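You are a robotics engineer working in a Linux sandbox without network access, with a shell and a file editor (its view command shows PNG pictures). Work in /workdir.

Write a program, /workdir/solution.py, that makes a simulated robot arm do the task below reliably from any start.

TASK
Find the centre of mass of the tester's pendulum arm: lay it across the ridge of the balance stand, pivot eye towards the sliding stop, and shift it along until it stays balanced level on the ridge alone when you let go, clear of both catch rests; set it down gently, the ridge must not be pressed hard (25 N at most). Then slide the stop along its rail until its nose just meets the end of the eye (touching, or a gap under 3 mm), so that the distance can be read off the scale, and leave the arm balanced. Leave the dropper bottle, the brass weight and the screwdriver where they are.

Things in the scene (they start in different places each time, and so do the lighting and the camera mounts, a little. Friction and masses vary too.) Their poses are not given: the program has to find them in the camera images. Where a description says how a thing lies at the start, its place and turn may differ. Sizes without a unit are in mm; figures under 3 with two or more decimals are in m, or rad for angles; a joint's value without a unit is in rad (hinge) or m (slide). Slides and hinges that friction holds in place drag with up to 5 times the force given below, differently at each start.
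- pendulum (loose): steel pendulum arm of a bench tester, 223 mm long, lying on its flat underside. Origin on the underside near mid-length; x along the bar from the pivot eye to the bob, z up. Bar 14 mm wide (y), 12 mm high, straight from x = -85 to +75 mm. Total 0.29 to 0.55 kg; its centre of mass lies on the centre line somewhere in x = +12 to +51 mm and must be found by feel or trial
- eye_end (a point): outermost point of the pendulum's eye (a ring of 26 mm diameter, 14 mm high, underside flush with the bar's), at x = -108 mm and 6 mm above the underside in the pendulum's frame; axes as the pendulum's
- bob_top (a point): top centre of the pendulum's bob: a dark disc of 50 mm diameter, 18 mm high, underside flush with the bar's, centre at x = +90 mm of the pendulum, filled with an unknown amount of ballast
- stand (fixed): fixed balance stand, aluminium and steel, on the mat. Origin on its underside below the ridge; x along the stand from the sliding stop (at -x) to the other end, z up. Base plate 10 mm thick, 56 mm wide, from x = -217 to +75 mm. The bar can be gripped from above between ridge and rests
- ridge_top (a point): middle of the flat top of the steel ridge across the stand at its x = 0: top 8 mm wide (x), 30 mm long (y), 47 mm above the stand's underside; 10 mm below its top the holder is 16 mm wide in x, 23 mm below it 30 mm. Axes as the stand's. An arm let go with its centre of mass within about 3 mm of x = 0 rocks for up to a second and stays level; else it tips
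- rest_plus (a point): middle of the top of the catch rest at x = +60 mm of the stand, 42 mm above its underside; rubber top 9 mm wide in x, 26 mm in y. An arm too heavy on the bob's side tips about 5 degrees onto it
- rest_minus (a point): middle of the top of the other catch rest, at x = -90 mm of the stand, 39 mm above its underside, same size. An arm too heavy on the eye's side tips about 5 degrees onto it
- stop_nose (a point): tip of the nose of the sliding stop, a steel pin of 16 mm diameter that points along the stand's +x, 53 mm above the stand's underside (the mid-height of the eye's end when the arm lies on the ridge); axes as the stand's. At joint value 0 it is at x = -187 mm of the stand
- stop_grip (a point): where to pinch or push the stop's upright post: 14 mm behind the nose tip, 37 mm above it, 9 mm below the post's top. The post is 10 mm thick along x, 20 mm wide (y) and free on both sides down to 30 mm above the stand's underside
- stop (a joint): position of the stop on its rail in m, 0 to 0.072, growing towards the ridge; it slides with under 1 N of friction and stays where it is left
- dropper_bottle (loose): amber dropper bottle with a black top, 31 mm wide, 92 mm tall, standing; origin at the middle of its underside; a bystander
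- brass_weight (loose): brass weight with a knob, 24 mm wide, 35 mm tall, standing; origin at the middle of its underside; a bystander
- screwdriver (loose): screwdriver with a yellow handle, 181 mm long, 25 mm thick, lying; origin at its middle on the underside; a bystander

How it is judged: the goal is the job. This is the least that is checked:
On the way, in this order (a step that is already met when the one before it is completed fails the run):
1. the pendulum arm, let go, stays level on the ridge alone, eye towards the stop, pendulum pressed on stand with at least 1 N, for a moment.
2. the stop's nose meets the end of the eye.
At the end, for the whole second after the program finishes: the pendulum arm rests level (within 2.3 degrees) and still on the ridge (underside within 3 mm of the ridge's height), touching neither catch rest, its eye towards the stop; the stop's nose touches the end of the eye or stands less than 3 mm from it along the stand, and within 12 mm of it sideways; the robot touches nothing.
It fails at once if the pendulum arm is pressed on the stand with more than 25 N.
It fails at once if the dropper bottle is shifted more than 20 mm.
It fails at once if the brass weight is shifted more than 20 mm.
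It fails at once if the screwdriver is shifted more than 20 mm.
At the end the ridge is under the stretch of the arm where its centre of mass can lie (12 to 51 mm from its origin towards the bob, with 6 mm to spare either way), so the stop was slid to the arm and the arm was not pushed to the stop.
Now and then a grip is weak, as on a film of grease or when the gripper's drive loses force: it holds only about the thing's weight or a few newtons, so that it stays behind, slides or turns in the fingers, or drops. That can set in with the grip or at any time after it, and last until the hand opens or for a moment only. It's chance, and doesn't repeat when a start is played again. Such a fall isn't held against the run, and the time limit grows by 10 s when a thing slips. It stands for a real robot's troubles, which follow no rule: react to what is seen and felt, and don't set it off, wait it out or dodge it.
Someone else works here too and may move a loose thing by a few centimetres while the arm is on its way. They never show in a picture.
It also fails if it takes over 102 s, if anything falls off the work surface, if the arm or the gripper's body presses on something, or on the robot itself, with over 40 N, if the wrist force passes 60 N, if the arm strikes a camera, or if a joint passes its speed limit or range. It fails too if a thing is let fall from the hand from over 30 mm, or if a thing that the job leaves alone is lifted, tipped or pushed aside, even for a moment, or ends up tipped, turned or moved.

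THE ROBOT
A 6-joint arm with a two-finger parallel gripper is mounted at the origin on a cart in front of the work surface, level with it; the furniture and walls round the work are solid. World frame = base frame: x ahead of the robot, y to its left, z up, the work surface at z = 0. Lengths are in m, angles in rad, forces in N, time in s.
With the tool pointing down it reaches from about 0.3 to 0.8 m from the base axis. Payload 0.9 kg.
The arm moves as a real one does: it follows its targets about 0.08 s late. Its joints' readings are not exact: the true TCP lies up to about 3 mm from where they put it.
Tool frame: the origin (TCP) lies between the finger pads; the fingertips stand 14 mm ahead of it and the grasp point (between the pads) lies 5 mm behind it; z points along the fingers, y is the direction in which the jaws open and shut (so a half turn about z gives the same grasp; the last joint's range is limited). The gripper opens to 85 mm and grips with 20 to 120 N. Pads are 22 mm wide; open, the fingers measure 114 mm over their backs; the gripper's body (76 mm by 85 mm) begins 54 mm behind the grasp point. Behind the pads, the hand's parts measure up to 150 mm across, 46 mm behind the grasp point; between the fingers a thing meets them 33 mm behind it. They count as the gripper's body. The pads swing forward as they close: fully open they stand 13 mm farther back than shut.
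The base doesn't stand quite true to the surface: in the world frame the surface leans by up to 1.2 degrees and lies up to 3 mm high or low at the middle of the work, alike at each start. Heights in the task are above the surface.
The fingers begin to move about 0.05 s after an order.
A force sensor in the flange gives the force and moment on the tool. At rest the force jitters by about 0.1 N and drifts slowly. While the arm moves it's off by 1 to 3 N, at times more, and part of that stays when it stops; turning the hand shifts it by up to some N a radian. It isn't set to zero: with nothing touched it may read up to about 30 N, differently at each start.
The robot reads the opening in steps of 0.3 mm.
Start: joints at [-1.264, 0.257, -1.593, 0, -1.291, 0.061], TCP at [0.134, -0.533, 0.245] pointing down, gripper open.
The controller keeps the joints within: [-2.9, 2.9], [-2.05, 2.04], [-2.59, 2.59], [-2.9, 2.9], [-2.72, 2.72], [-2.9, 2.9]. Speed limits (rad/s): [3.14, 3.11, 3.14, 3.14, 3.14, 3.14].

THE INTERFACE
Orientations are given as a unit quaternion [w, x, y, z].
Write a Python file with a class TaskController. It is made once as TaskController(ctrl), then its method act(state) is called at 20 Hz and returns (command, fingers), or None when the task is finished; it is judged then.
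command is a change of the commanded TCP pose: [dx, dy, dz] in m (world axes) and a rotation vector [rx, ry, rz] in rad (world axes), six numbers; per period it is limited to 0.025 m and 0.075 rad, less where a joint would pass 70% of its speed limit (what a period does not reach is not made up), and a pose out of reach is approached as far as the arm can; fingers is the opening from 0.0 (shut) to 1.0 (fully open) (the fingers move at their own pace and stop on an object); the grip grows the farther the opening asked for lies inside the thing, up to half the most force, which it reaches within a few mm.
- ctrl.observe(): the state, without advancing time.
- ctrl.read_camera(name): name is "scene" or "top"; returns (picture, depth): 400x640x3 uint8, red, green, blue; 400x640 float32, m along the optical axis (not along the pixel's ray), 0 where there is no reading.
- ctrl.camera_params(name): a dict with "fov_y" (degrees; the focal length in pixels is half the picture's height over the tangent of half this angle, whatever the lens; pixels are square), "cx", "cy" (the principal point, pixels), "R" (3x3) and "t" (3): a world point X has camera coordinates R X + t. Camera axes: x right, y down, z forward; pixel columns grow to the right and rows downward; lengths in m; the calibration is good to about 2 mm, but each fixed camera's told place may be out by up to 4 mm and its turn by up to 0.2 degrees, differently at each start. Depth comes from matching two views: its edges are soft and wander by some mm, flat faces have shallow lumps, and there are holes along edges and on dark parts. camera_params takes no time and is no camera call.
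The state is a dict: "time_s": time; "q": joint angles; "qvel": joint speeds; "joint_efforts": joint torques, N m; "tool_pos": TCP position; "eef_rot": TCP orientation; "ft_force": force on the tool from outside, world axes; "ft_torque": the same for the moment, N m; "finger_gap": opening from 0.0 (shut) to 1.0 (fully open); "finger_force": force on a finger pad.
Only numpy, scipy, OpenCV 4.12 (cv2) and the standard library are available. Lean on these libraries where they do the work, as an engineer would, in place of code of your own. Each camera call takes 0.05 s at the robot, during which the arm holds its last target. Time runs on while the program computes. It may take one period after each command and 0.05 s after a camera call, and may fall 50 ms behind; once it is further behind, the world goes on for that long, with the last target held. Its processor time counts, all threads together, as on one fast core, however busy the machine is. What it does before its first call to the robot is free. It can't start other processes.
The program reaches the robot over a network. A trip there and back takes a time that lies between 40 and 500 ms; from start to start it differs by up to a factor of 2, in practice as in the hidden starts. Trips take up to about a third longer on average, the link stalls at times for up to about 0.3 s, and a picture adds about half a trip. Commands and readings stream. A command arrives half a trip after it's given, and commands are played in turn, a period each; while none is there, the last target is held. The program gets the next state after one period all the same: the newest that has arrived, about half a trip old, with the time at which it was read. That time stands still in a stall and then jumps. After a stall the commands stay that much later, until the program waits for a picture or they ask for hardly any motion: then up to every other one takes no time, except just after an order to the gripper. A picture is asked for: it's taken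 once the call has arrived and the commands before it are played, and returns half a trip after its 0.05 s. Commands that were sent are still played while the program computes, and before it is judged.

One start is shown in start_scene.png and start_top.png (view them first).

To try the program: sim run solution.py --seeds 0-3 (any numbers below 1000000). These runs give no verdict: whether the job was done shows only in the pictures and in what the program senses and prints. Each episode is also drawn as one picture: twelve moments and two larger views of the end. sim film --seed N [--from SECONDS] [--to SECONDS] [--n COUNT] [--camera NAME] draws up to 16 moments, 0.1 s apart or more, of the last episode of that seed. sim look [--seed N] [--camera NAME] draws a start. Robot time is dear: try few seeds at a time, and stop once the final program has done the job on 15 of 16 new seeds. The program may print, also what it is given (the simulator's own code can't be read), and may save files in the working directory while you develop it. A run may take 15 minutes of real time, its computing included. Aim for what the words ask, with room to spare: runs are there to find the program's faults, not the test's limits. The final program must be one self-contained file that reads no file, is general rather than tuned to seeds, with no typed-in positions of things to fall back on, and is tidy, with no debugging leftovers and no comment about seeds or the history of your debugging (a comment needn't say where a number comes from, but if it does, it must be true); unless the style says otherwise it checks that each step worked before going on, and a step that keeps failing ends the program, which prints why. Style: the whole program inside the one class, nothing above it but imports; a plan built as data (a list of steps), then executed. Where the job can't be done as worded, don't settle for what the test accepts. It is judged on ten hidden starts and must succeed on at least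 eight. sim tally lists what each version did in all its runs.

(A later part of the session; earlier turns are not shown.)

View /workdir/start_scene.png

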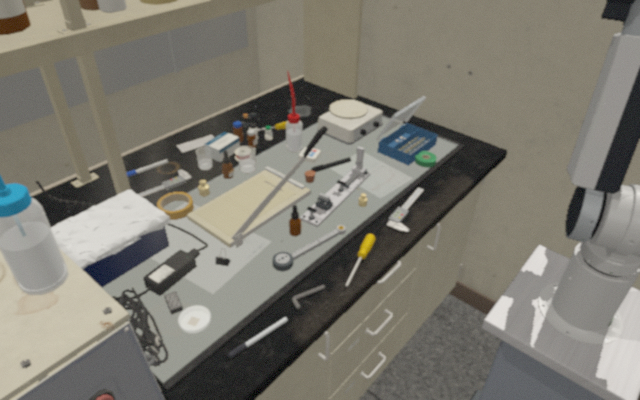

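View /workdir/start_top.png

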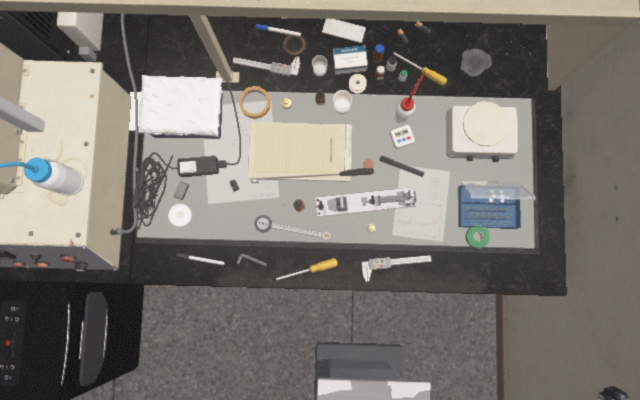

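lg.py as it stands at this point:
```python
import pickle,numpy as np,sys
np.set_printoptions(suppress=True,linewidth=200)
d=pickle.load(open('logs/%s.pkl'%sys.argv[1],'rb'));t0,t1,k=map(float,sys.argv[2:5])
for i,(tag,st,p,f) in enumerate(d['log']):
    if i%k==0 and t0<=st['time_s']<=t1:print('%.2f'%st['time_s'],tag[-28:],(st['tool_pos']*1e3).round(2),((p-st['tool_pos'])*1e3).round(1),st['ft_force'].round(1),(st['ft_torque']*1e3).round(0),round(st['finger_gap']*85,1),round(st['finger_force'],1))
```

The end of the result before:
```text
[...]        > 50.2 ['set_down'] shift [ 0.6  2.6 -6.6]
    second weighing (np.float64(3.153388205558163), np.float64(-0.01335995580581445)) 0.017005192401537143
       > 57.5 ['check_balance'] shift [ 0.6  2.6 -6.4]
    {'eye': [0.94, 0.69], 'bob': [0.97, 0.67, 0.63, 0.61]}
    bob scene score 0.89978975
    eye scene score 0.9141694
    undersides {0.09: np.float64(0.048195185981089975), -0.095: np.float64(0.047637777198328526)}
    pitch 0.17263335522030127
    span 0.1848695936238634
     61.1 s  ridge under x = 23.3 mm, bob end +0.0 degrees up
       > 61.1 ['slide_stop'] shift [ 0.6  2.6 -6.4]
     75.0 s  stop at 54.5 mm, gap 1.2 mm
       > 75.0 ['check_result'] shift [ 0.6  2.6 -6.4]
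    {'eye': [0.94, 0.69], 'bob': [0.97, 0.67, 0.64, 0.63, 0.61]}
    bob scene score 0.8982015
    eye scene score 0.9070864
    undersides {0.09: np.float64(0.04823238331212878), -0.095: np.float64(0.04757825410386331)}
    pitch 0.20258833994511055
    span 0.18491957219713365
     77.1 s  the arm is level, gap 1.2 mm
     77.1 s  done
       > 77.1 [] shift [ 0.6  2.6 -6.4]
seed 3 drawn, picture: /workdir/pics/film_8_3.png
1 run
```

View /workdir/pics/film_8_3.png

```bash
cd /workdir; python3 lg.py 5152 3 14.5 2; echo; python3 lg.py 5152 30 44 4;echo; python3 lg.py 5152 50 58 3; echo; python3 lg.py 5152 64 75 3
```

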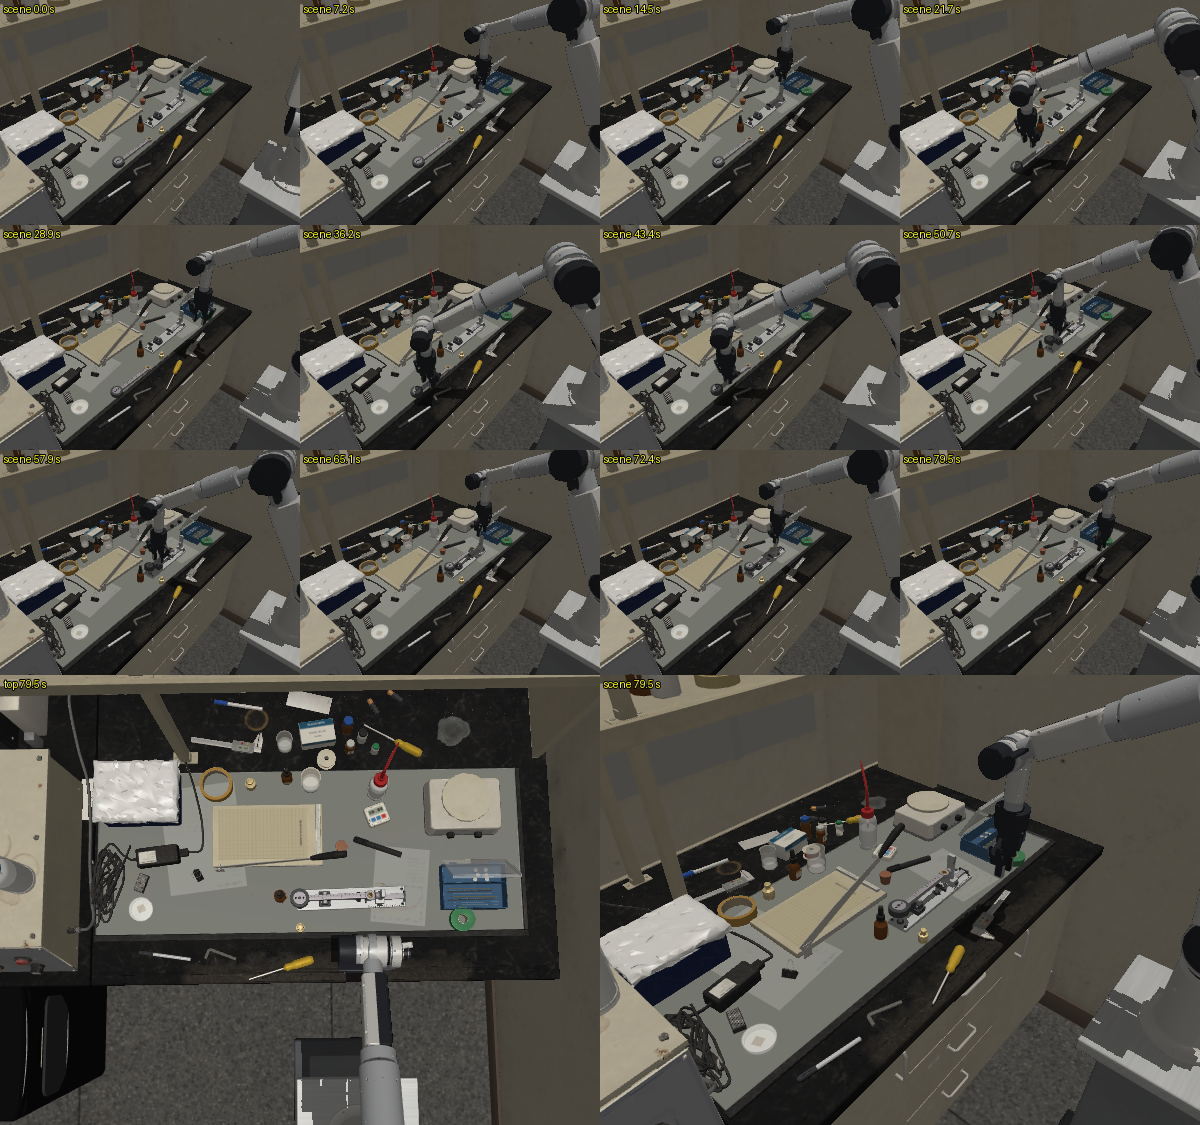

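```text
3.08 survey/move [ 443.46 -168.59  227.74] [47.4 52.8 -5.1] [-1.7 -0.  -1. ] [ 37. -24.   6.] 50.0 0.0
3.18 survey/move [ 464.17 -144.3   226.31] [35.5 38.9 -4.2] [ 0.2  0.5 -0.6] [ 24. -12.  -6.] 50.0 0.0
3.28 survey/move [ 481.17 -124.65  225.1 ] [21.7 22.9 -3.2] [ 2.5 -0.  -0.1] [ 33. -39.   1.] 50.0 0.0
3.38 _stop/pinch_post/travel/move [ 492.83 -111.38  224.24] [10.   9.6 -6.8] [0.6 0.1 0. ] [ 46. -45.  -4.] 50.0 0.0
3.48 _stop/pinch_post/travel/move [ 500.79 -103.12  223.47] [  2.    1.4 -17.4] [1.4 0.9 0.5] [ 43. -54. -16.] 50.0 0.0
3.58 _stop/pinch_post/travel/move [ 502.66 -101.39  222.15] [  0.2  -0.4 -31.3] [0. 0. 0.] [4. 3. 7.] 50.0 0.0
3.67 _stop/pinch_post/travel/move [ 504.56 -101.65  218.23] [ -1.7  -0.1 -43.3] [ 0.7 -0.1  1.5] [-10. -24.   2.] 50.0 0.0
3.77 _stop/pinch_post/travel/move [ 504.38 -101.62  204.76] [ -1.6  -0.1 -43.5] [ 1.2 -0.2  1.4] [  3. -12.   2.] 50.0 0.0
3.88 _stop/pinch_post/travel/move [ 503.65 -101.51  186.58] [ -0.8  -0.2 -33.6] [0.6 0.6 0.7] [ 1.  3. -9.] 50.0 0.0
3.98 _stop/pinch_post/travel/move [ 503.44 -101.49  172.06] [ -0.1  -1.  -20.3] [ 0.8 -0.9  1.1] [ -7. -20.   1.] 50.0 0.0
4.08 _stop/pinch_post/travel/move [ 503.12 -101.44  158.38] [ 3.6 -5.6 -6.6] [0.5 0.3 0.2] [  5. -15.   4.] 50.0 0.0
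4.17 _stop/pinch_post/travel/move [ 502.77 -101.4   152.77] [  8.1 -11.1  -1. ] [ 1.   0.3 -0.4] [17. -5. 10.] 50.0 0.0
4.28 _stop/pinch_post/travel/move [ 502.96 -103.2   151.12] [  9.9 -12.    0.6] [0.2 0.8 0.3] [ 27.  32. -11.] 50.0 0.0
4.38 _stop/pinch_post/travel/move [ 507.83 -108.78  151.61] [ 9.4 -6.4  0.1] [ 0.1 -0.1  0.1] [16.  8.  1.] 50.0 0.0
4.48 _stop/pinch_post/travel/move [ 511.99 -114.3   151.65] [17.  -0.9  0.1] [0.9 0.4 0.5] [-19. -38.  15.] 50.0 0.0
4.58 _stop/pinch_post/travel/move [ 513.49 -116.05  151.51] [32.3  0.9  0.3] [-0.1  0.5  0. ] [-14.  30.   1.] 50.0 0.0
4.68 _stop/pinch_post/travel/move [ 520.8  -117.15  152.84] [44.6  2.  -1. ] [-0.1 -0.2  0.3] [ 8. 59. -5.] 50.0 0.0
4.78 _stop/pinch_post/travel/move [ 534.87 -117.79  153.28] [50.8  2.6 -1.4] [ 0.  -0.8  0.2] [-6. 25.  7.] 50.0 0.0
4.88 _stop/pinch_post/travel/move [ 552.88 -117.92  152.97] [51.2  2.7 -1. ] [ 0.2  1.2 -0.2] [ 6.  3. -1.] 50.0 0.0
4.98 _stop/pinch_post/travel/move [ 572.93 -117.97  152.68] [45.8  2.8 -0.7] [ 0.2  0.2 -0.5] [ 7. 10.  7.] 50.0 0.0
5.08 _stop/pinch_post/travel/move [ 592.72 -118.01  152.33] [34.3  2.8 -0.3] [ 1.1 -0.9  0.3] [  2. -13.   2.] 50.0 0.0
5.18 _stop/pinch_post/travel/move [ 609.96 -118.05  151.91] [18.2  2.9  0.1] [ 0.5 -0.6  0.3] [  3. -37.  -2.] 50.0 0.0
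5.28 home_stop/pinch_post/move [ 621.61 -118.06  151.46] [ 6.6  2.9 -3.1] [ 1.3 -0.1 -0.3] [-10. -48. -14.] 50.0 0.0
5.38 home_stop/pinch_post/move [ 627.61 -117.77  151.01] [  0.6   2.6 -10.5] [ 1.3 -0.2 -0.1] [  3. -33.  -2.] 50.0 0.0
5.47 home_stop/pinch_post/move [ 628.07 -117.02  151.09] [  0.1   1.8 -18.5] [ 0.5 -0.1 -0.2] [  0. -13.   3.] 50.0 0.0
5.58 home_stop/pinch_post/move [ 629.64 -116.54  149.21] [ -1.4   1.4 -20.2] [ 1.1 -0.   1.1] [  3. -23.   8.] 50.0 0.0
5.68 _stop/pinch_post/settle/wait [ 629.37 -116.07  140.36] [ -1.2   0.9 -11.4] [0.4 0.1 1. ] [-4.  1. -9.] 50.0 0.0
5.78 _stop/pinch_post/settle/wait [ 628.28 -115.71  131.67] [-0.1  0.5 -2.7] [ 1.  -0.4 -0.3] [ 11. -10.   1.] 50.0 0.0
5.88 _stop/pinch_post/settle/wait [ 627.97 -115.56  129.02] [ 0.2  0.4 -0. ] [ 0.6  0.4 -0.1] [-2.  9. 17.] 50.0 0.0
5.97 _stop/pinch_post/settle/wait [ 628.14 -115.51  129.05] [ 0.1  0.3 -0.1] [0.9 0.3 0.3] [ 22. -17. -11.] 50.0 0.0
6.08 nch_post/descend/read_wrench [ 628.21 -115.49  129.05] [-0.   0.3 -0.1] [0.6 0.1 0. ] [21.  1.  6.] 50.0 0.0
6.17 home_stop/pinch_post/descend [ 628.24 -115.49  129.04] [-0.   0.3 -2.6] [0.8 0.1 0.4] [ 7. -8. 10.] 50.0 0.0
6.28 home_stop/pinch_post/descend [ 628.27 -115.49  129.06] [-0.1  0.3 -5.1] [0.8 0.  0.1] [ 8. -9. -0.] 50.0 0.0
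6.38 home_stop/pinch_post/descend [ 628.45 -115.52  128.78] [-0.2  0.3 -7.3] [0.7 0.4 0.1] [11. -2. -1.] 50.0 0.0
6.47 home_stop/pinch_post/descend [ 628.63 -115.54  127.58] [-0.4  0.4 -8.6] [ 0.6 -0.2  0.8] [  4. -14.   5.] 50.0 0.0
6.57 home_stop/pinch_post/descend [ 628.56 -115.54  125.18] [-0.4  0.4 -8.7] [0.7 0.5 1. ] [  7. -24.  20.] 50.0 0.0
6.68 home_stop/pinch_post/descend [ 628.35 -115.51  121.56] [-0.1  0.3 -7.6] [0.4 0.5 0.5] [ 5. -5.  3.] 50.0 0.0
6.78 home_stop/pinch_post/descend [ 628.3  -115.49  118.74] [-0.1  0.3 -7.3] [1.2 0.  0.3] [ 6. -3.  6.] 50.0 0.0
6.88 home_stop/pinch_post/descend [ 628.29 -115.5   116.14] [-0.1  0.3 -7.2] [0.8 0.1 0.1] [  7. -12.  -4.] 50.0 0.0
6.98 home_stop/pinch_post/descend [ 628.27 -115.49  113.58] [-0.1  0.3 -7.1] [1.  0.3 0.5] [ 6. -7. -5.] 50.0 0.0
7.08 home_stop/pinch_post/descend [ 628.28 -115.49  111.06] [-0.1  0.3 -7.1] [ 1.1 -0.1  0.6] [-8. -3. -3.] 50.0 0.0
7.18 home_stop/pinch_post/descend [ 628.26 -115.49  108.54] [-0.1  0.3 -4.6] [0.9 0.2 0.4] [  6. -21.  -2.] 50.0 0.0
7.27 home_stop/pinch_post/descend [ 628.27 -115.49  106.45] [-0.1  0.3 -2.5] [ 0.8 -0.   0.3] [  2. -12.  -7.] 50.0 0.0
7.32 home_stop/pinch_post/descend [ 628.25 -115.49  105.21] [-0.   0.3 -1.2] [0.4 0.1 0.1] [ -0. -15.  -1.] 50.0 0.0
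7.48 _stop/pinch_post/settle/wait [ 628.09 -115.48  104.15] [ 0.1  0.3 -0.2] [ 0.5 -0.1  0.3] [  3. -11.  14.] 50.0 0.0
7.58 _stop/pinch_post/settle/wait [ 628.09 -115.46  104.15] [ 0.1  0.3 -0.2] [ 0.7 -0.1  0.3] [  4. -12.  -6.] 50.0 0.0
7.68 _stop/pinch_post/settle/wait [ 628.08 -115.46  104.15] [ 0.1  0.3 -0.2] [0.5 0.2 0.6] [ 8. -5.  9.] 50.0 0.0
7.78 _stop/pinch_post/settle/wait [ 628.08 -115.47  104.14] [ 0.1  0.3 -0.1] [ 0.8 -0.2  0.3] [ 1. -8.  2.] 50.0 0.0
7.88 _stop/pinch_post/read_wrench [ 628.09 -115.48  104.15] [ 0.1  0.3 -0.2] [ 0.7 -0.   0.6] [ 14. -21.  11.] 50.0 0.0
7.97 _stop/pinch_post/read_wrench [ 628.09 -115.47  104.15] [ 0.1  0.3 -0.2] [0.8 0.2 0.2] [-2. -3. -7.] 50.0 0.0
8.08 _stop/pinch_post/set_fingers [ 628.08 -115.47  104.15] [ 0.1  0.3 -0.2] [ 0.7 -0.2  0.2] [  2. -21.  -1.] 50.0 0.0
8.18 _stop/pinch_post/set_fingers [ 628.09 -115.48  104.15] [ 0.1  0.3 -0.2] [ 0.8 -0.3  0.5] [  6. -16.   2.] 50.0 0.0
8.28 _stop/pinch_post/set_fingers [ 628.09 -115.47  104.15] [ 0.1  0.3 -0.2] [0.9 0.2 0.5] [ 18. -26.  -4.] 46.5 0.0
8.38 _stop/pinch_post/set_fingers [ 628.09 -115.48  104.15] [ 0.1  0.3 -0.2] [ 0.7 -0.2  0.6] [ -6. -18.   4.] 40.7 0.0
8.48 _stop/pinch_post/set_fingers [ 628.09 -115.46  104.15] [ 0.1  0.3 -0.2] [ 0.8 -0.   0.3] [10. -7.  5.] 34.6 0.0
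8.57 _stop/pinch_post/set_fingers [ 628.09 -115.47  104.16] [ 0.1  0.3 -0.2] [ 0.7 -0.   0.1] [ 3. -1.  7.] 29.4 0.0
8.68 _stop/pinch_post/set_fingers [ 628.11 -115.53  104.18] [ 0.1  0.3 -0.2] [ 1.1 -2.7  1.7] [-383.  -44.   -2.] 22.7 0.7
8.78 /pinch_post/set_fingers/wait [ 628.12 -115.52  104.17] [ 0.1  0.3 -0.2] [ 0.7 -1.4  1.5] [-342.  -38.   -9.] 17.1 0.9
8.88 /pinch_post/set_fingers/wait [ 628.14 -115.53  104.19] [ 0.1  0.3 -0.2] [ 0.9 -3.3  1.4] [-412.  -41.   -9.] 10.5 0.8
8.97 /pinch_post/set_fingers/wait [ 628.19 -115.52  104.32] [ 0.   0.3 -0.3] [-1.8 -0.4 10.9] [  1. 468. -68.] 8.4 59.0
9.07 /pinch_post/set_fingers/wait [ 628.19 -115.51  104.31] [ 0.   0.3 -0.3] [-1.6 -0.2 11. ] [  5. 464. -59.] 8.4 59.0
9.18 home_stop/wait [ 628.19 -115.52  104.31] [ 0.   0.3 -0.3] [-1.7 -0.5 10.9] [ -4. 457. -52.] 8.4 59.0
9.28 home_stop/wait [ 628.19 -115.5   104.31] [ 0.   0.3 -0.3] [-1.6 -0.5 11. ] [  7. 468. -73.] 8.4 59.0
9.38 home_stop [ 628.2  -115.52  104.32] [ 0.   0.  -0.3] [-1.6 -0.4 11. ] [ 11. 463. -64.] 8.4 59.0
9.47 home_stop [ 628.18 -115.52  104.31] [ 0.  -0.6 -0.3] [-1.7 -0.5 11. ] [  5. 458. -59.] 8.4 59.0
9.58 home_stop [ 628.19 -115.51  104.31] [ 0.  -1.2 -0.3] [-1.5 -0.4 10.9] [ 15. 469. -64.] 8.4 59.0
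9.68 home_stop [ 628.19 -115.52  104.31] [ 0.1 -1.8 -0.3] [-1.6 -0.6 11. ] [  8. 459. -70.] 8.4 59.0
9.78 home_stop [ 628.19 -115.52  104.31] [ 0.1 -2.4 -0.3] [-1.7 -0.4 11.1] [  9. 463. -67.] 8.4 59.0
9.88 home_stop [ 628.2  -115.52  104.32] [ 0.1 -3.  -0.3] [-1.5 -0.5 11.2] [   2.  461. -108.] 8.4 59.0
9.97 home_stop [ 628.2  -115.51  104.32] [ 0.1 -3.6 -0.3] [-1.6 -0.3 10.9] [   0.  428. -128.] 8.4 59.0
10.08 home_stop [ 628.18 -115.56  104.3 ] [ 0.1 -4.1 -0.3] [-1.2  1.4 10.7] [ 355.  363. -147.] 8.4 59.0
10.18 home_stop [ 628.19 -115.62  104.32] [ 0.1 -4.7 -0.3] [-1.6  2.1 10.1] [ 426.  455. -140.] 8.4 58.9
10.28 home_stop [ 628.18 -115.98  104.33] [ 0.2 -4.9 -0.3] [-0.4  1.7  7.7] [ 431.  284. -146.] 8.4 58.7
10.38 home_stop [ 628.17 -116.46  104.36] [ 0.2 -5.  -0.4] [0.4 2.  4.9] [ 433.   37. -133.] 8.4 58.6
10.48 home_stop [ 628.17 -117.09  104.41] [ 0.2 -5.  -0.4] [1.2 2.2 0.4] [ 446. -170. -153.] 8.1 58.5
10.58 home_stop [ 628.19 -118.52  104.41] [ 0.2 -4.2 -0.4] [ 2.1  2.5 -1.5] [ 469. -204. -104.] 8.1 58.6
10.68 home_stop [ 628.27 -120.24  104.39] [ 0.2 -3.  -0.4] [-0.4  2.  -0.3] [451. 233. -80.] 8.1 58.9
10.78 home_stop [ 628.31 -121.5   104.38] [ 0.1 -2.4 -0.4] [-0.5  2.2 -0.3] [462. 228. -48.] 8.1 58.9
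10.88 home_stop [ 628.33 -122.59  104.37] [ 0.1 -1.9 -0.4] [-0.5  2.2  0.2] [441. 250. -23.] 8.1 58.9
10.97 home_stop [ 628.35 -123.29  104.37] [ 0.1 -1.8 -0.4] [-0.4  2.2  0.1] [444. 267. -28.] 8.1 58.9
11.08 home_stop [ 628.39 -124.    104.36] [ 0.1 -1.7 -0.4] [-0.4  2.5 -0.3] [449. 290. -42.] 8.1 58.9
11.18 home_stop [ 628.38 -124.4   104.34] [ 0.1 -1.9 -0.4] [-0.3  6.3  0.3] [1203.  267.  -43.] 8.1 58.9
11.28 home_stop [ 628.4  -124.41  104.36] [ 0.1 -2.5 -0.4] [-0.8  6.   0.2] [1205.  306.  -73.] 8.1 58.9
11.38 home_stop [ 628.4  -124.46  104.34] [ 0.1 -3.  -0.4] [-0.8  8.8  0.4] [1700.  296.  -75.] 8.1 59.0
11.47 home_stop/wait [ 628.41 -124.51  104.33] [ 0.1 -3.  -0.3] [-1.2 10.1  0.7] [1916.  334.  -95.] 8.1 59.1
11.57 home_stop/wait [ 628.42 -124.56  104.32] [ 0.1 -2.9 -0.3] [-1.5 11.5  1.2] [2191.  361.  -77.] 8.1 59.2
11.68 home_stop/wait [ 628.42 -124.59  104.32] [ 0.1 -2.9 -0.3] [-1.6 12.7  1.6] [2446.  410.  -89.] 8.1 59.2
11.78 home_stop/wait [ 628.42 -124.6   104.31] [ 0.1 -2.9 -0.3] [-1.8 12.8  1.5] [2429.  409. -101.] 8.1 59.2
11.88 home_stop/wait [ 628.42 -124.6   104.31] [ 0.1 -2.9 -0.3] [-1.6 13.   1.7] [2449.  407.  -94.] 8.1 59.2
11.98 home_stop/wait [ 628.42 -124.61  104.3 ] [ 0.1 -2.9 -0.3] [-1.4 13.   1.5] [2438.  410.  -97.] 8.1 59.2
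12.07 home_stop/wait [ 628.43 -124.59  104.33] [ 0.1 -2.9 -0.3] [-1.5 12.8  1.5] [2434.  413.  -85.] 8.1 59.2
12.18 home_stop/wait [ 628.41 -124.6   104.3 ] [ 0.1 -2.9 -0.3] [-1.7 12.9  1.7] [2447.  402. -101.] 8.1 59.2
12.28 home_stop/move [ 628.41 -124.6   104.31] [ 0.1 -2.3 -0.3] [-1.5 12.9  1.5] [2440.  401.  -98.] 8.1 59.2
12.38 home_stop/move [ 628.42 -124.6   104.31] [ 0.   0.5 -0.3] [-1.8 12.9  1.6] [2441.  400.  -92.] 8.1 59.2
12.48 home_stop/wait [ 628.42 -124.6   104.31] [ 0.   1.1 -0.3] [-1.6 13.   1.6] [2436.  422.  -99.] 8.1 59.2
12.57 home_stop/wait [ 628.41 -124.6   104.31] [ 0.   1.1 -0.3] [-1.5 13.   1.8] [2446.  417.  -63.] 8.1 59.2
12.68 home_stop/wait [ 628.45 -124.46  104.33] [-0.   1.  -0.3] [-3.1  6.1  2. ] [1182.  710.    5.] 8.1 59.3
12.78 home_stop/wait [ 628.45 -124.46  104.33] [-0.   1.  -0.3] [-3.3  6.   2.1] [1195.  723.   23.] 8.1 59.3
12.88 home_stop/wait [ 628.44 -124.46  104.33] [-0.   1.  -0.3] [-3.2  6.2  2. ] [1185.  721.   24.] 8.1 59.3
12.98 top/release_post/set_fingers [ 628.45 -124.46  104.33] [-0.   1.  -0.3] [-3.2  6.1  2.2] [1181.  730.   28.] 8.1 59.3
13.08 top/release_post/set_fingers [ 628.45 -124.45  104.33] [-0.   1.  -0.3] [-3.3  6.2  2.1] [1185.  740.   38.] 8.1 59.3
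13.18 top/release_post/set_fingers [ 628.44 -124.46  104.32] [-0.   1.  -0.3] [-3.1  6.2  2.3] [1192.  720.   27.] 8.1 59.3
13.28 top/release_post/set_fingers [ 628.5  -125.28  104.47] [-0.1  1.8 -0.5] [1.4 1.3 1.6] [ 354. -150.   -8.] 11.9 1.0
13.38 top/release_post/set_fingers [ 628.61 -125.6   104.52] [-0.2  2.1 -0.5] [1.1 0.3 0.3] [  3. -23.   0.] 16.9 0.0
13.47 elease_post/set_fingers/wait [ 628.81 -125.62  104.52] [-0.4  2.1 -0.5] [0.8 0.3 0.1] [ -2. -15.  10.] 21.8 0.0
13.58 elease_post/set_fingers/wait [ 628.98 -125.57  104.53] [-0.6  2.1 -0.5] [ 0.7  0.5 -0.4] [ 10. -11.   2.] 27.0 0.0
13.68 elease_post/set_fingers/wait [ 629.04 -125.05  104.4 ] [-0.6  1.6 -0.4] [1.  0.3 0.2] [ 16. -13.  12.] 29.9 0.0
13.78 elease_post/set_fingers/wait [ 628.65 -124.45  103.97] [-0.2  1.   0. ] [ 0.4 -0.2  0.6] [  4. -10.   0.] 29.9 0.0
13.88 home_stop/release_post/move [ 628.46 -124.09  103.73] [-0.   0.6  1.4] [0.8 0.2 0.2] [14. -9.  3.] 29.9 0.0
13.98 home_stop/release_post/move [ 628.37 -123.89  103.61] [0.1 0.4 9.1] [0.5 0.2 0.2] [ 4. -2. -8.] 29.9 0.0
14.08 home_stop/release_post/move [ 628.36 -123.82  103.82] [ 0.1  0.3 20.9] [0.4 0.4 0. ] [ 11. -12.   8.] 29.9 0.0
14.18 home_stop/release_post/move [ 628.39 -123.81  105.94] [ 0.   0.3 31.6] [ 1.2  0.1 -0.4] [  3. -45.   8.] 29.9 0.0
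14.27 home_stop/release_post/move [ 626.32 -123.51  111.87] [ 2.1  0.  35.9] [-0.2  0.4 -1.2] [8. 2. 7.] 29.9 0.0
14.38 home_stop/release_post/move [ 627.32 -123.64  126.68] [ 1.1  0.2 25.3] [1.1 0.4 0.2] [-1. -8.  3.] 29.9 0.0
14.47 find_arm/travel/move [ 628.35 -123.79  140.79] [-0.7  1.1 11.1] [ 0.9  0.1 -0.1] [ -3. -19.  11.] 29.9 0.0

30.12 grip_arm/travel/move [543.59  59.64 153.11] [ 4.1 13.3 -0.2] [ 1.  -1.   0.5] [ 11. -45.  -1.] 38.1 0.0
30.32 grip_arm/travel/move [547.44  66.95 153.3 ] [ 0.3 44.  -0.2] [ 0.2 -3.2 -0.4] [-78.  -7.   2.] 38.1 0.0
30.52 grip_arm/travel/move [547.91  95.92 154.26] [-0.  71.7 -0.8] [ 0.8 -2.2 -0.8] [-51.   6. -20.] 38.1 0.0
30.72 grip_arm/travel/move [547.93 148.26 154.61] [ 0.1 84.  -0.8] [ 0.8 -2.1  1.8] [-40.  -3.  -7.] 38.1 0.0
30.89 grip_arm/travel/move [547.93 203.69 155.02] [ 0.2 90.6 -0.8] [ 1.9 -2.8  0. ] [-17.   9.  -5.] 38.1 0.0
31.12 grip_arm/travel/move [547.63 274.31 155.14] [ 0.6 68.6 -0.7] [ 0.3 -2.3  0.5] [-31.  18.   0.] 38.1 0.0
31.32 grip_arm/travel/move [547.6  330.44 155.32] [ 0.7 37.1 -0.7] [ 1.7 -2.5 -0. ] [ 3.  2. -7.] 38.1 0.0
31.52 grip_arm/travel/move [547.38 363.92 154.93] [ 0.9  4.8 -9.4] [ 0.8  0.4 -0.4] [ 42.   0. -13.] 38.1 0.0
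31.72 grip_arm/travel/move [547.72 369.38 153.5 ] [  0.6  -0.7 -36.2] [ 0.5 -2.7  1.1] [-48.  26. -12.] 38.1 0.0
31.91 grip_arm/travel/move [548.52 369.97 131.74] [ -0.2  -1.3 -39.9] [ 0.8 -0.9 -1.4] [-21.  10. -25.] 38.1 0.0
32.12 grip_arm/move [547.41 369.13  97.89] [  0.9  -0.4 -11.3] [ 0.6 -2.5  0.6] [-4. -8. -1.] 38.1 0.0
32.33 grip_arm/move [547.74 368.58  87.1 ] [  0.5   0.1 -17. ] [ 0.4 -1.8  0.4] [-9. -2.  6.] 38.1 0.0
32.52 grip_arm/move [548.92 369.12  79.25] [ -0.6  -0.4 -25.7] [ 0.5 -2.   0.5] [-15.   7. -11.] 38.1 0.0
32.72 grip_arm/settle/wait [547.91 368.24  57.6 ] [ 0.4  0.5 -5. ] [ 0.8 -1.2  0.4] [  5.   8. -15.] 38.1 0.0
32.92 grip_arm/settle/wait [547.89 368.06  51.93] [0.4 0.6 0.7] [ 0.7 -1.6  0.7] [-16.  -4.  -3.] 38.1 0.0
33.38 grip_arm/feel_mat/move [547.9  368.07  51.94] [ 0.4  0.6 -5.8] [ 0.6 -1.3  0.6] [-10.   8. -23.] 38.1 0.0
33.58 feel_mat/descend/read_wrench [549.44 369.22  51.64] [-1.2 -0.5 -9. ] [ 0.9 -2.   1.4] [  0.   4. -10.] 38.1 0.0
33.77 grip_arm/feel_mat/descend [548.55 368.54  43.97] [-0.3  0.2 -4.4] [ 0.8 -1.6  0.1] [-22.   5. -10.] 38.1 0.0
< truncated lines 135-178 >
...e/wait [547.34 367.61  34.17] [0.9 1.1 0.9] [ 0.4 -1.3 -3.5] [ 20. -10.   1.] 11.9 60.1
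42.77 lift_arm/settle/wait [547.9  368.02  34.77] [0.4 0.7 0.3] [ 0.4 -1.4 -3.5] [22. -4. -5.] 11.9 60.1
42.98 lift_arm/settle/wait [548.2  368.24  35.32] [ 0.1  0.5 -0.3] [ 0.3 -1.4 -3.7] [ 9. -4. -2.] 11.9 60.1
43.17 lift_arm/settle/wait [548.33 368.35  35.58] [-0.1  0.3 -0.5] [ 0.3 -1.8 -3.6] [3. 3. 1.] 11.9 60.1
43.38 lift_arm/read_wrench [548.36 368.36  35.6 ] [-0.1  0.3 -0.6] [ 0.3 -1.6 -3.6] [12.  8. -4.] 11.9 60.1
43.57 lift_arm/read_wrench [548.37 368.37  35.62] [-0.1  0.3 -0.6] [ 0.4 -1.6 -3.6] [ 2. -8.  2.] 11.9 60.1
43.77 lift_arm/read_wrench [548.38 368.38  35.63] [-0.1  0.3 -0.6] [ 0.3 -1.6 -3.6] [14.  3.  0.] 11.9 60.1
43.98 lift_arm/read_wrench [548.38 368.37  35.63] [-0.1  0.3 -0.6] [ 0.2 -1.7 -3.5] [ 4. -3. -8.] 11.9 60.1

50.00 carry_arm/settle/wait [623.27  84.71  79.37] [0.  0.4 0.2] [ 0.3 -1.8 -3.7] [-4. 24. -4.] 11.9 60.1
50.17 set_down/move [623.26  84.71  79.38] [ 0.   0.4 -0.1] [ 0.5 -1.9 -3.2] [  8.   3. -11.] 11.9 60.1
50.81 set_down/move [623.25  84.7   79.38] [ 0.1 -0.1 -3.3] [ 0.4 -1.8 -3.1] [11.  5.  3.] 11.9 60.1
50.96 set_down/move [623.25  84.71  79.37] [ 0.2 -0.6 -7.1] [ 0.3 -1.7 -3.1] [18. -9.  5.] 11.9 60.1
51.10 set_down/settle/wait [624.99  85.04  79.24] [-1.6 -1.1 -8. ] [ 0.3 -1.8 -2.2] [ 16. -25.   8.] 11.9 60.1
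51.26 set_down/settle/wait [624.26  84.89  74.72] [-0.8 -1.  -3.5] [ 0.6 -1.9 -3. ] [ 20. -14. -10.] 11.9 60.1
51.40 set_down/settle/wait [623.57  84.76  72.59] [-0.2 -0.9 -1.4] [ 0.6 -1.4 -3. ] [21.  1.  1.] 11.9 60.1
51.54 set_down/settle/wait [623.55  84.76  72.29] [-0.1 -0.9 -1.1] [ 0.5 -1.3 -3.1] [ 22.   4. -10.] 11.9 60.1
51.70 set_down/settle/wait [623.45  84.59  72.  ] [-0.  -0.7 -0.8] [ 0.3 -1.6 -2.9] [26. -1. 14.] 11.9 60.1
51.86 set_down/settle/wait [623.46  84.06  71.84] [-0.  -0.1 -0.6] [ 0.8 -1.4 -2.9] [19.  2.  5.] 11.9 60.1
52.01 set_down/settle/wait [623.46  83.74  71.77] [-0.   0.2 -0.6] [ 0.5 -1.3 -2.8] [18.  0. -9.] 11.9 60.1
52.14 set_down/read_wrench [623.48  83.65  71.77] [-0.1  0.5 -0.6] [ 0.6 -1.5 -3.1] [25. -3. -7.] 11.9 60.1
52.30 set_down/read_wrench [623.49  83.6   71.76] [-0.1  0.6 -0.6] [ 0.7 -1.2 -2.9] [20. -5. -8.] 11.9 60.1
52.45 set_down/read_wrench [623.45  83.6   71.73] [-0.1  0.6 -0.5] [ 0.4 -1.4 -3.2] [ 25.   4. -17.] 11.9 60.1
52.61 set_down/read_wrench [623.44  83.6   71.72] [-0.1  0.6 -0.5] [ 0.4 -1.3 -2.8] [21. -8. -9.] 11.9 60.1
52.76 set_down/descend [623.44  83.6   71.72] [-0.1  0.6 -0.6] [ 0.6 -1.2 -2.9] [39.  2. -9.] 11.9 60.1
52.89 set_down/descend [623.44  83.59  71.72] [-0.1  0.6 -0.9] [ 0.5 -1.4 -3.1] [20. -1. 10.] 11.9 60.1
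53.04 set_down/descend [623.46  83.6   71.72] [-0.1  0.6 -1.2] [ 0.5 -1.4 -2.9] [18. 20. -5.] 11.9 60.1
53.19 set_down/descend [623.61  83.62  71.51] [-0.3  0.5 -1.3] [ 0.6 -1.5 -3. ] [27. -8. -5.] 11.9 60.1
53.35 set_down/descend [623.36  83.59  70.87] [ 0.   0.6 -1. ] [ 0.7 -1.1 -2.6] [22. -4. -4.] 11.9 60.1
53.50 set_down/descend [623.42  83.59  70.63] [-0.1  0.6 -1. ] [ 0.5 -1.3 -3.1] [ 24. -12. -12.] 11.9 60.1
53.65 set_down/descend [623.45  83.61  70.37] [-0.1  0.6 -1.1] [ 0.4 -1.4 -2.9] [14. -6. -2.] 11.9 60.1
53.81 set_down/descend [623.45  83.61  70.07] [-0.1  0.6 -1.1] [ 0.5 -1.4 -2.8] [19. -5.  5.] 11.9 60.1
53.96 set_down/descend [623.45  83.6   69.77] [-0.1  0.6 -1.1] [ 0.7 -1.3 -2.8] [23. -4. -8.] 11.9 60.1
54.09 set_down/descend [623.45  83.6   69.5 ] [-0.1  0.6 -1.1] [ 0.4 -1.5 -2.5] [ 18. -14.  -5.] 11.9 60.1
54.26 set_down/descend [623.45  83.6   69.18] [-0.1  0.6 -1.1] [ 0.5 -1.7 -2.5] [ 14. -11. -12.] 11.9 60.1
54.41 set_down/descend [623.46  83.61  68.87] [-0.1  0.6 -1.1] [ 0.6 -1.4 -2.3] [15.  0. -8.] 11.9 60.1
54.56 set_down/descend [623.44  83.6   68.56] [-0.1  0.6 -1.1] [ 0.6 -1.7 -2.5] [ 5.  4. -7.] 11.9 60.1
54.70 set_down/descend [623.45  83.6   68.29] [-0.1  0.6 -1.1] [ 0.8 -1.5 -2.5] [22. -3. -4.] 11.9 60.1
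54.85 set_down/descend [623.46  83.6   68.  ] [-0.1  0.6 -1.1] [ 0.3 -1.6 -2.3] [17. -9. -6.] 11.9 60.1
55.01 set_down/descend [623.46  83.6   67.68] [-0.1  0.6 -1.1] [ 0.4 -1.9 -2.6] [ 16. -14.  -7.] 11.9 60.1
55.15 set_down/descend [623.46  83.59  67.42] [-0.1  0.6 -1.1] [ 0.4 -1.6 -1.6] [12. 31. -3.] 11.9 60.2
55.30 set_down/settle/wait [623.59  83.62  67.41] [-0.2  0.5 -1.1] [ 0.4 -1.8 -0.9] [-19.  39.  -3.] 11.9 60.3
55.46 set_down/settle/wait [623.69  83.79  67.36] [-0.3  0.4 -1.1] [ 0.1 -2.5  2.7] [-178.   43.  -17.] 11.9 60.8
55.60 set_down/let_go/set_fingers [623.72  83.86  67.37] [-0.4  0.3 -1.1] [-0.  -2.7  2.6] [-190.   46.  -15.] 11.9 60.8
55.76 set_down/let_go/set_fingers [623.74  83.9   67.34] [-0.4  0.3 -1. ] [-0.5 -2.7  5.9] [-233.  118.   -6.] 11.9 61.2
55.91 set_down/let_go/set_fingers [623.73  83.89  67.33] [-0.4  0.3 -1. ] [-0.4 -2.6  5.9] [-238.  117.  -24.] 11.9 60.8
56.05 set_down/let_go/set_fingers [623.73  83.9   67.19] [-0.4  0.3 -0.9] [-0.1 -2.7  5.8] [-205.   44.   -8.] 13.1 27.4
56.20 set_down/let_go/set_fingers [623.37  83.94  66.51] [-0.   0.2 -0.2] [ 0.4 -1.7  0.2] [-13.  -1.  11.] 14.8 0.0
56.36 set_down/let_go/set_fingers [623.22  83.99  66.27] [0.1 0.2 0. ] [ 0.5 -1.9  0.2] [-20. -14.  -7.] 16.9 0.0
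56.51 down/let_go/set_fingers/wait [623.23  83.99  66.28] [0.1 0.2 0. ] [ 0.7 -2.   0.1] [-39.  -9.  -3.] 22.4 0.0
56.66 down/let_go/set_fingers/wait [623.23  83.99  66.28] [0.1 0.2 0. ] [ 0.7 -1.9  0.3] [-21.   3. -15.] 29.6 0.0
56.81 down/let_go/set_fingers/wait [623.23  84.    66.28] [0.1 0.2 0. ] [ 0.8 -2.   0.3] [-24. -11. -10.] 29.9 0.0
56.95 set_down/read_wrench [623.23  83.99  66.27] [0.1 0.2 0. ] [ 0.7 -1.8 -0. ] [-13. -17.  -8.] 29.9 0.0
57.11 set_down/read_wrench [623.22  84.    66.26] [0.1 0.2 0. ] [ 0.8 -1.8  0.2] [-19.  -6.  -8.] 29.9 0.0
57.26 set_down/read_wrench [623.24  84.    66.28] [0.1 0.2 0. ] [ 0.7 -1.8  0.3] [-25.   6.  -2.] 29.9 0.0
57.41 set_down/read_wrench [623.23  84.    66.28] [0.1 0.2 0. ] [ 0.8 -1.8  0.1] [-44.  -3.  -3.] 29.9 0.0
57.55 balance/find_arm/travel/move [623.22  84.    66.27] [0.1 0.2 4. ] [ 0.8 -1.7  0.2] [-10.   0.  12.] 29.9 0.0
57.71 balance/find_arm/travel/move [623.22  84.    66.27] [ 0.1  0.2 19.2] [ 0.8 -1.9  0.3] [ -8. -10. -11.] 29.9 0.0
57.85 balance/find_arm/travel/move [621.09  83.59  67.93] [ 2.3  0.6 32.8] [ 0.3 -1.8 -1.3] [-22.  -9. -21.] 29.9 0.0

64.01 _stop/pinch_post/travel/move [ 592.63 -112.19  146.21] [ 9.6 -8.4 -0.7] [ 0.3 -0.   0.3] [ -7. -17.   2.] 50.0 0.0
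64.15 _stop/pinch_post/travel/move [ 598.4  -118.42  145.41] [17.8 -2.2  0.1] [ 1.9 -0.7  0.4] [-19. -22.   9.] 50.0 0.0
64.31 _stop/pinch_post/travel/move [ 605.17 -119.93  146.72] [22.8 -0.7 -1.2] [ 0.8 -0.2 -1. ] [-1.  9. -1.] 50.0 0.0
64.46 slide_stop/pinch_post/move [ 619.49 -121.74  146.56] [ 9.5  1.1 -2. ] [ 1.3 -0.4  0.2] [-3. -8. 16.] 50.0 0.0
64.61 slide_stop/pinch_post/move [ 628.39 -121.97  145.31] [  0.6   1.4 -11.3] [1.1 0.1 0.1] [ 13. -42.  -3.] 50.0 0.0
64.76 slide_stop/pinch_post/move [ 628.97 -121.55  144.58] [  0.    0.9 -21.1] [-0.4  0.3  0.4] [ 7. 23. 11.] 50.0 0.0
64.91 _stop/pinch_post/settle/wait [ 630.18 -121.19  133.54] [ -1.2   0.6 -11. ] [0.9 0.  0.7] [ 9. -5. 18.] 50.0 0.0
65.06 _stop/pinch_post/settle/wait [ 628.76 -120.91  122.9 ] [ 0.2  0.3 -0.4] [0.4 0.5 0.1] [ 6. -8.  5.] 50.0 0.0
65.20 _stop/pinch_post/settle/wait [ 628.92 -120.87  122.45] [0.1 0.3 0.1] [0.7 0.2 0.4] [  6. -13.  -2.] 50.0 0.0
65.35 nch_post/descend/read_wrench [ 629.   -120.88  122.46] [-0.   0.3  0.1] [0.8 0.  0.6] [  7. -24.  -4.] 50.0 0.0
65.51 lide_stop/pinch_post/descend [ 629.03 -120.89  122.45] [-0.   0.3 -3.7] [ 0.7 -0.   0.5] [-3. -8. -3.] 50.0 0.0
65.66 lide_stop/pinch_post/descend [ 629.15 -120.91  122.05] [-0.2  0.3 -7. ] [1.4 0.1 0.9] [  1. -25.   9.] 50.0 0.0
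65.80 lide_stop/pinch_post/descend [ 629.45 -120.96  120.17] [-0.5  0.3 -8.9] [1.4 0.3 0.3] [ 4. -3.  3.] 50.0 0.0
65.95 lide_stop/pinch_post/descend [ 629.2  -120.91  115.6 ] [-0.2  0.3 -8.1] [1.2 0.1 0.3] [  4. -19.   1.] 50.0 0.0
66.11 lide_stop/pinch_post/descend [ 629.07 -120.89  111.03] [-0.1  0.3 -7.3] [0.8 0.6 0.7] [ 0. -6. -6.] 50.0 0.0
66.26 lide_stop/pinch_post/descend [ 629.05 -120.9   107.14] [-0.1  0.3 -7.1] [-0.   0.5  0.5] [ 19. -10.   9.] 50.0 0.0
66.41 lide_stop/pinch_post/descend [ 629.05 -120.9   103.34] [-0.1  0.3 -5.8] [1.2 0.7 0.2] [ 14. -15.   5.] 50.0 0.0
66.55 lide_stop/pinch_post/descend [ 629.05 -120.89   99.78] [-0.1  0.3 -2.3] [0.9 0.6 0.4] [ -6. -24.   3.] 50.0 0.0
66.70 _stop/pinch_post/settle/wait [ 628.84 -120.88   97.68] [ 0.1  0.3 -0.2] [0.4 0.4 0.5] [10. -0.  1.] 50.0 0.0
66.86 _stop/pinch_post/settle/wait [ 628.86 -120.88   97.67] [ 0.1  0.3 -0.2] [0.4 0.3 0.5] [5. 1. 9.] 50.0 0.0
67.00 _stop/pinch_post/settle/wait [ 628.86 -120.87   97.67] [ 0.1  0.3 -0.2] [0.5 0.2 0.4] [15. -6. -5.] 50.0 0.0
67.16 _stop/pinch_post/read_wrench [ 628.85 -120.86   97.67] [ 0.1  0.2 -0.1] [ 0.4 -0.   0.5] [ 1. -4.  8.] 50.0 0.0
67.30 _stop/pinch_post/set_fingers [ 628.85 -120.87   97.66] [ 0.1  0.3 -0.1] [0.5 0.1 0.6] [13. -8.  0.] 50.0 0.0
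67.46 _stop/pinch_post/set_fingers [ 628.86 -120.86   97.68] [ 0.1  0.2 -0.2] [0.7 0.  0.5] [ 1. 13. -1.] 50.0 0.0
67.60 _stop/pinch_post/set_fingers [ 628.86 -120.87   97.68] [ 0.1  0.3 -0.2] [0.6 0.3 0.6] [13. -2. -3.] 44.2 0.0
67.74 _stop/pinch_post/set_fingers [ 628.86 -120.88   97.67] [ 0.1  0.3 -0.2] [0.4 0.4 0.1] [5. 6. 5.] 35.2 0.0
67.91 _stop/pinch_post/set_fingers [ 628.87 -120.87   97.68] [ 0.1  0.3 -0.2] [0.5 0.2 0.5] [-6.  0.  4.] 25.6 0.0
68.06 /pinch_post/set_fingers/wait [ 628.86 -120.9    97.68] [ 0.1  0.3 -0.2] [ 0.3 -1.8  1. ] [-430.    3.    1.] 16.6 1.3
68.21 /pinch_post/set_fingers/wait [ 628.93 -121.26   97.88] [ 0.1  0.6 -0.4] [-2.  -0.3 12.1] [170. 506. -96.] 8.7 58.1
68.35 /pinch_post/set_fingers/wait [ 628.93 -121.26   97.89] [ 0.1  0.6 -0.4] [-1.9 -0.5 11.7] [172. 548. -95.] 8.7 60.0
68.51 slide_stop/creep/move [ 628.93 -121.24   97.89] [ 0.   1.2 -0.4] [-2.  -0.5 11.5] [187. 547. -96.] 8.7 60.0
68.65 slide_stop/creep/move [ 628.93 -121.24   97.89] [-0.   3.7 -0.4] [-1.9 -0.5 11.5] [188. 536. -97.] 8.7 60.0
68.81 slide_stop/creep/move [ 628.97 -120.84   97.89] [-0.2  7.6 -0.4] [-4.4 -2.1 13.2] [ -68. 1000.  -62.] 8.7 60.1
68.96 slide_stop/creep/move [ 628.93 -118.22   97.9 ] [-0.3 10.6 -0.4] [-6.6 -2.3 12.1] [ -91. 1333.  -39.] 8.7 60.1
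69.10 slide_stop/creep/move [ 628.78 -113.75   97.96] [-0.3 12.4 -0.4] [-2.3 -2.9  9.5] [-105.  659.  -65.] 8.7 59.8
69.25 slide_stop/creep/move [ 628.64 -107.94   98.  ] [-0.4 13.3 -0.5] [-2.6 -2.4  9.7] [-93. 672. -91.] 8.7 59.8
69.41 slide_stop/creep/move [ 628.46 -101.11   98.04] [-0.4 12.9 -0.5] [-2.8 -2.  10.1] [-108.  674.  -77.] 8.7 59.8
69.55 slide_stop/creep/move [628.31 -94.79  98.09] [-0.4 12.4 -0.6] [-3.4 -2.3  9.3] [-98. 706. -97.] 8.7 59.8
69.71 slide_stop/creep/move [628.16 -88.01  98.14] [-0.3 10.4 -0.6] [-3.1 -2.2  9.8] [-70. 712. -99.] 8.7 59.8
69.86 slide_stop/creep/move [628.01 -82.34  98.18] [-0.3  8.  -0.7] [-2.9 -2.6  9.9] [ -64.  722. -102.] 8.7 59.8
70.01 slide_stop/creep/move [627.89 -77.87  98.2 ] [-0.2  4.7 -0.7] [-3.1 -1.4  9.7] [ -53.  753. -104.] 8.7 59.8
70.16 slide_stop/creep/settle/wait [627.83 -75.08  98.23] [-0.1  1.9 -0.7] [-2.6 -2.4 10.2] [ -55.  736. -108.] 8.7 59.9
70.31 slide_stop/creep/settle/wait [627.81 -74.32  98.22] [-0.1  1.1 -0.7] [-2.9 -2.5 10.6] [ -55.  740. -124.] 8.7 59.9
70.45 slide_stop/creep/move [627.81 -74.32  98.22] [-0.1  1.2 -0.7] [-3.2 -2.5 10.5] [ -48.  739. -115.] 8.7 59.9
70.60 slide_stop/creep/move [627.83 -74.32  98.24] [-0.2  2.  -0.7] [-2.9 -2.4 10.3] [ -60.  739. -117.] 8.7 59.9
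70.76 slide_stop/creep/move [627.82 -74.29  98.23] [-0.2  2.8 -0.7] [-3.1 -2.5 10.7] [ -68.  789. -105.] 8.7 59.9
70.91 slide_stop/creep/settle/wait [627.79 -73.45  98.23] [-0.2  2.2 -0.7] [-2.7 -2.3 10.7] [ -66.  735. -100.] 8.7 60.0
71.06 slide_stop/creep/settle/wait [627.77 -72.57  98.23] [-0.1  1.4 -0.7] [-3.  -2.5 10.4] [ -62.  752. -110.] 8.7 60.0
71.21 slide_stop/creep/settle/wait [627.76 -72.4   98.24] [-0.1  1.2 -0.7] [-2.9 -2.4 10.4] [ -59.  754. -111.] 8.7 60.0
71.36 slide_stop/creep/move [627.75 -72.41  98.23] [-0.1  1.5 -0.7] [-3.1 -2.4 10.5] [ -46.  744. -108.] 8.7 60.0
71.51 slide_stop/creep/move [627.77 -72.41  98.25] [-0.2  2.5 -0.7] [-3.1 -2.5 10.7] [-60. 743. -94.] 8.7 60.0
71.66 slide_stop/creep/settle/wait [627.77 -72.02  98.24] [-0.2  2.4 -0.7] [-3.5 -2.5 12.1] [-50. 866. -90.] 8.7 60.1
71.79 slide_stop/creep/settle/wait [627.74 -71.15  98.25] [-0.1  1.5 -0.7] [-3.2 -2.2 10.2] [-57. 749. -96.] 8.7 60.0
71.79 slide_stop/creep/settle/wait [627.74 -71.15  98.25] [-0.1  1.5 -0.7] [-3.2 -2.2 10.2] [-57. 749. -96.] 8.7 60.0
72.11 slide_stop/creep/move [627.73 -70.85  98.26] [-0.1  1.4 -0.7] [-3.5 -2.2 10.6] [ -56.  762. -107.] 8.7 60.0
72.26 slide_stop/creep/settle/wait [627.72 -70.86  98.25] [-0.1  1.7 -0.7] [-3.5 -2.1 10.5] [ -50.  765. -116.] 8.7 60.0
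72.40 slide_stop/creep/settle/wait [627.74 -70.62  98.25] [-0.2  1.4 -0.7] [-4.4 -2.2 11.5] [-43. 942. -91.] 8.7 60.0
72.56 slide_stop/creep/settle/wait [627.74 -70.44  98.26] [-0.2  1.2 -0.7] [-4.4 -2.1 12.6] [-38. 919. -82.] 8.7 60.1
72.71 slide_stop/creep/settle/wait [627.74 -70.45  98.26] [-0.2  1.4 -0.7] [-4.4 -2.2 12.5] [-46. 907. -99.] 8.7 60.1
72.86 slide_stop/creep/settle/wait [627.71 -70.45  98.26] [-0.1  1.4 -0.7] [-3.2 -2.3 10.8] [-50. 702. -85.] 8.7 60.1
73.01 slide_stop/creep/settle/wait [627.71 -70.43  98.26] [-0.1  1.4 -0.7] [-3.1 -2.4 10.4] [-56. 702. -88.] 8.7 60.1
73.15 slide_stop/creep/settle/wait [627.7  -70.45  98.26] [-0.1  1.6 -0.7] [-3.1 -2.2 10.5] [-57. 700. -87.] 8.7 60.1
73.31 slide_stop/creep/settle/wait [627.72 -70.28  98.25] [-0.1  1.4 -0.7] [-3.8 -2.8 10.6] [-54. 822. -95.] 8.7 60.1
73.46 slide_stop/creep/settle/wait [627.72 -70.11  98.25] [-0.1  1.3 -0.7] [-4.5 -2.7 11. ] [-65. 932. -89.] 8.7 60.1
73.60 top/release_post/set_fingers [627.73 -70.1   98.25] [-0.2  1.3 -0.7] [-4.4 -2.6 11.2] [ -70.  931. -104.] 8.7 60.1
73.75 top/release_post/set_fingers [627.7  -70.1   98.14] [-0.1  1.3 -0.6] [-3.2 -2.4  9.6] [-136.  676.  -73.] 9.6 21.1
73.91 top/release_post/set_fingers [627.78 -69.55  97.33] [-0.2  0.7  0.2] [ 0.6 -0.1 -0.1] [  5. -15.  -3.] 17.4 0.0
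74.06 elease_post/set_fingers/wait [627.58 -69.39  97.16] [-0.   0.6  0.4] [ 0.8 -0.  -0. ] [12.  2.  3.] 25.0 0.0
74.21 elease_post/set_fingers/wait [627.55 -69.39  97.37] [0.  0.6 0.2] [ 1.1 -0.4  0.1] [ -9. -11.  -5.] 29.9 0.0
74.35 elease_post/set_fingers/wait [627.68 -69.37  97.89] [-0.1  0.5 -0.4] [ 1.2 -0.5  0.3] [-1. -6. -5.] 29.9 0.0
74.51 slide_stop/release_post/move [627.69 -69.16  98.02] [-0.1  0.3  8.3] [ 1.1 -0.3  0.2] [ 6. -7. -5.] 29.9 0.0
74.64 slide_stop/release_post/move [627.75 -69.1   98.32] [-0.2  0.3 26.6] [ 1.3 -0.4 -0.2] [-9. -5. -9.] 29.9 0.0
74.81 slide_stop/release_post/move [625.35 -68.89 108.54] [ 2.2  0.1 33.1] [ 0.4 -0.3 -0.6] [15.  3.  1.] 29.9 0.0
74.96 _result/find_arm/travel/move [627.21 -69.01 130.2 ] [ 0.4  0.2 15.6] [ 1.  -0.4 -0.1] [ -0. -11.   5.] 29.9 0.0
```

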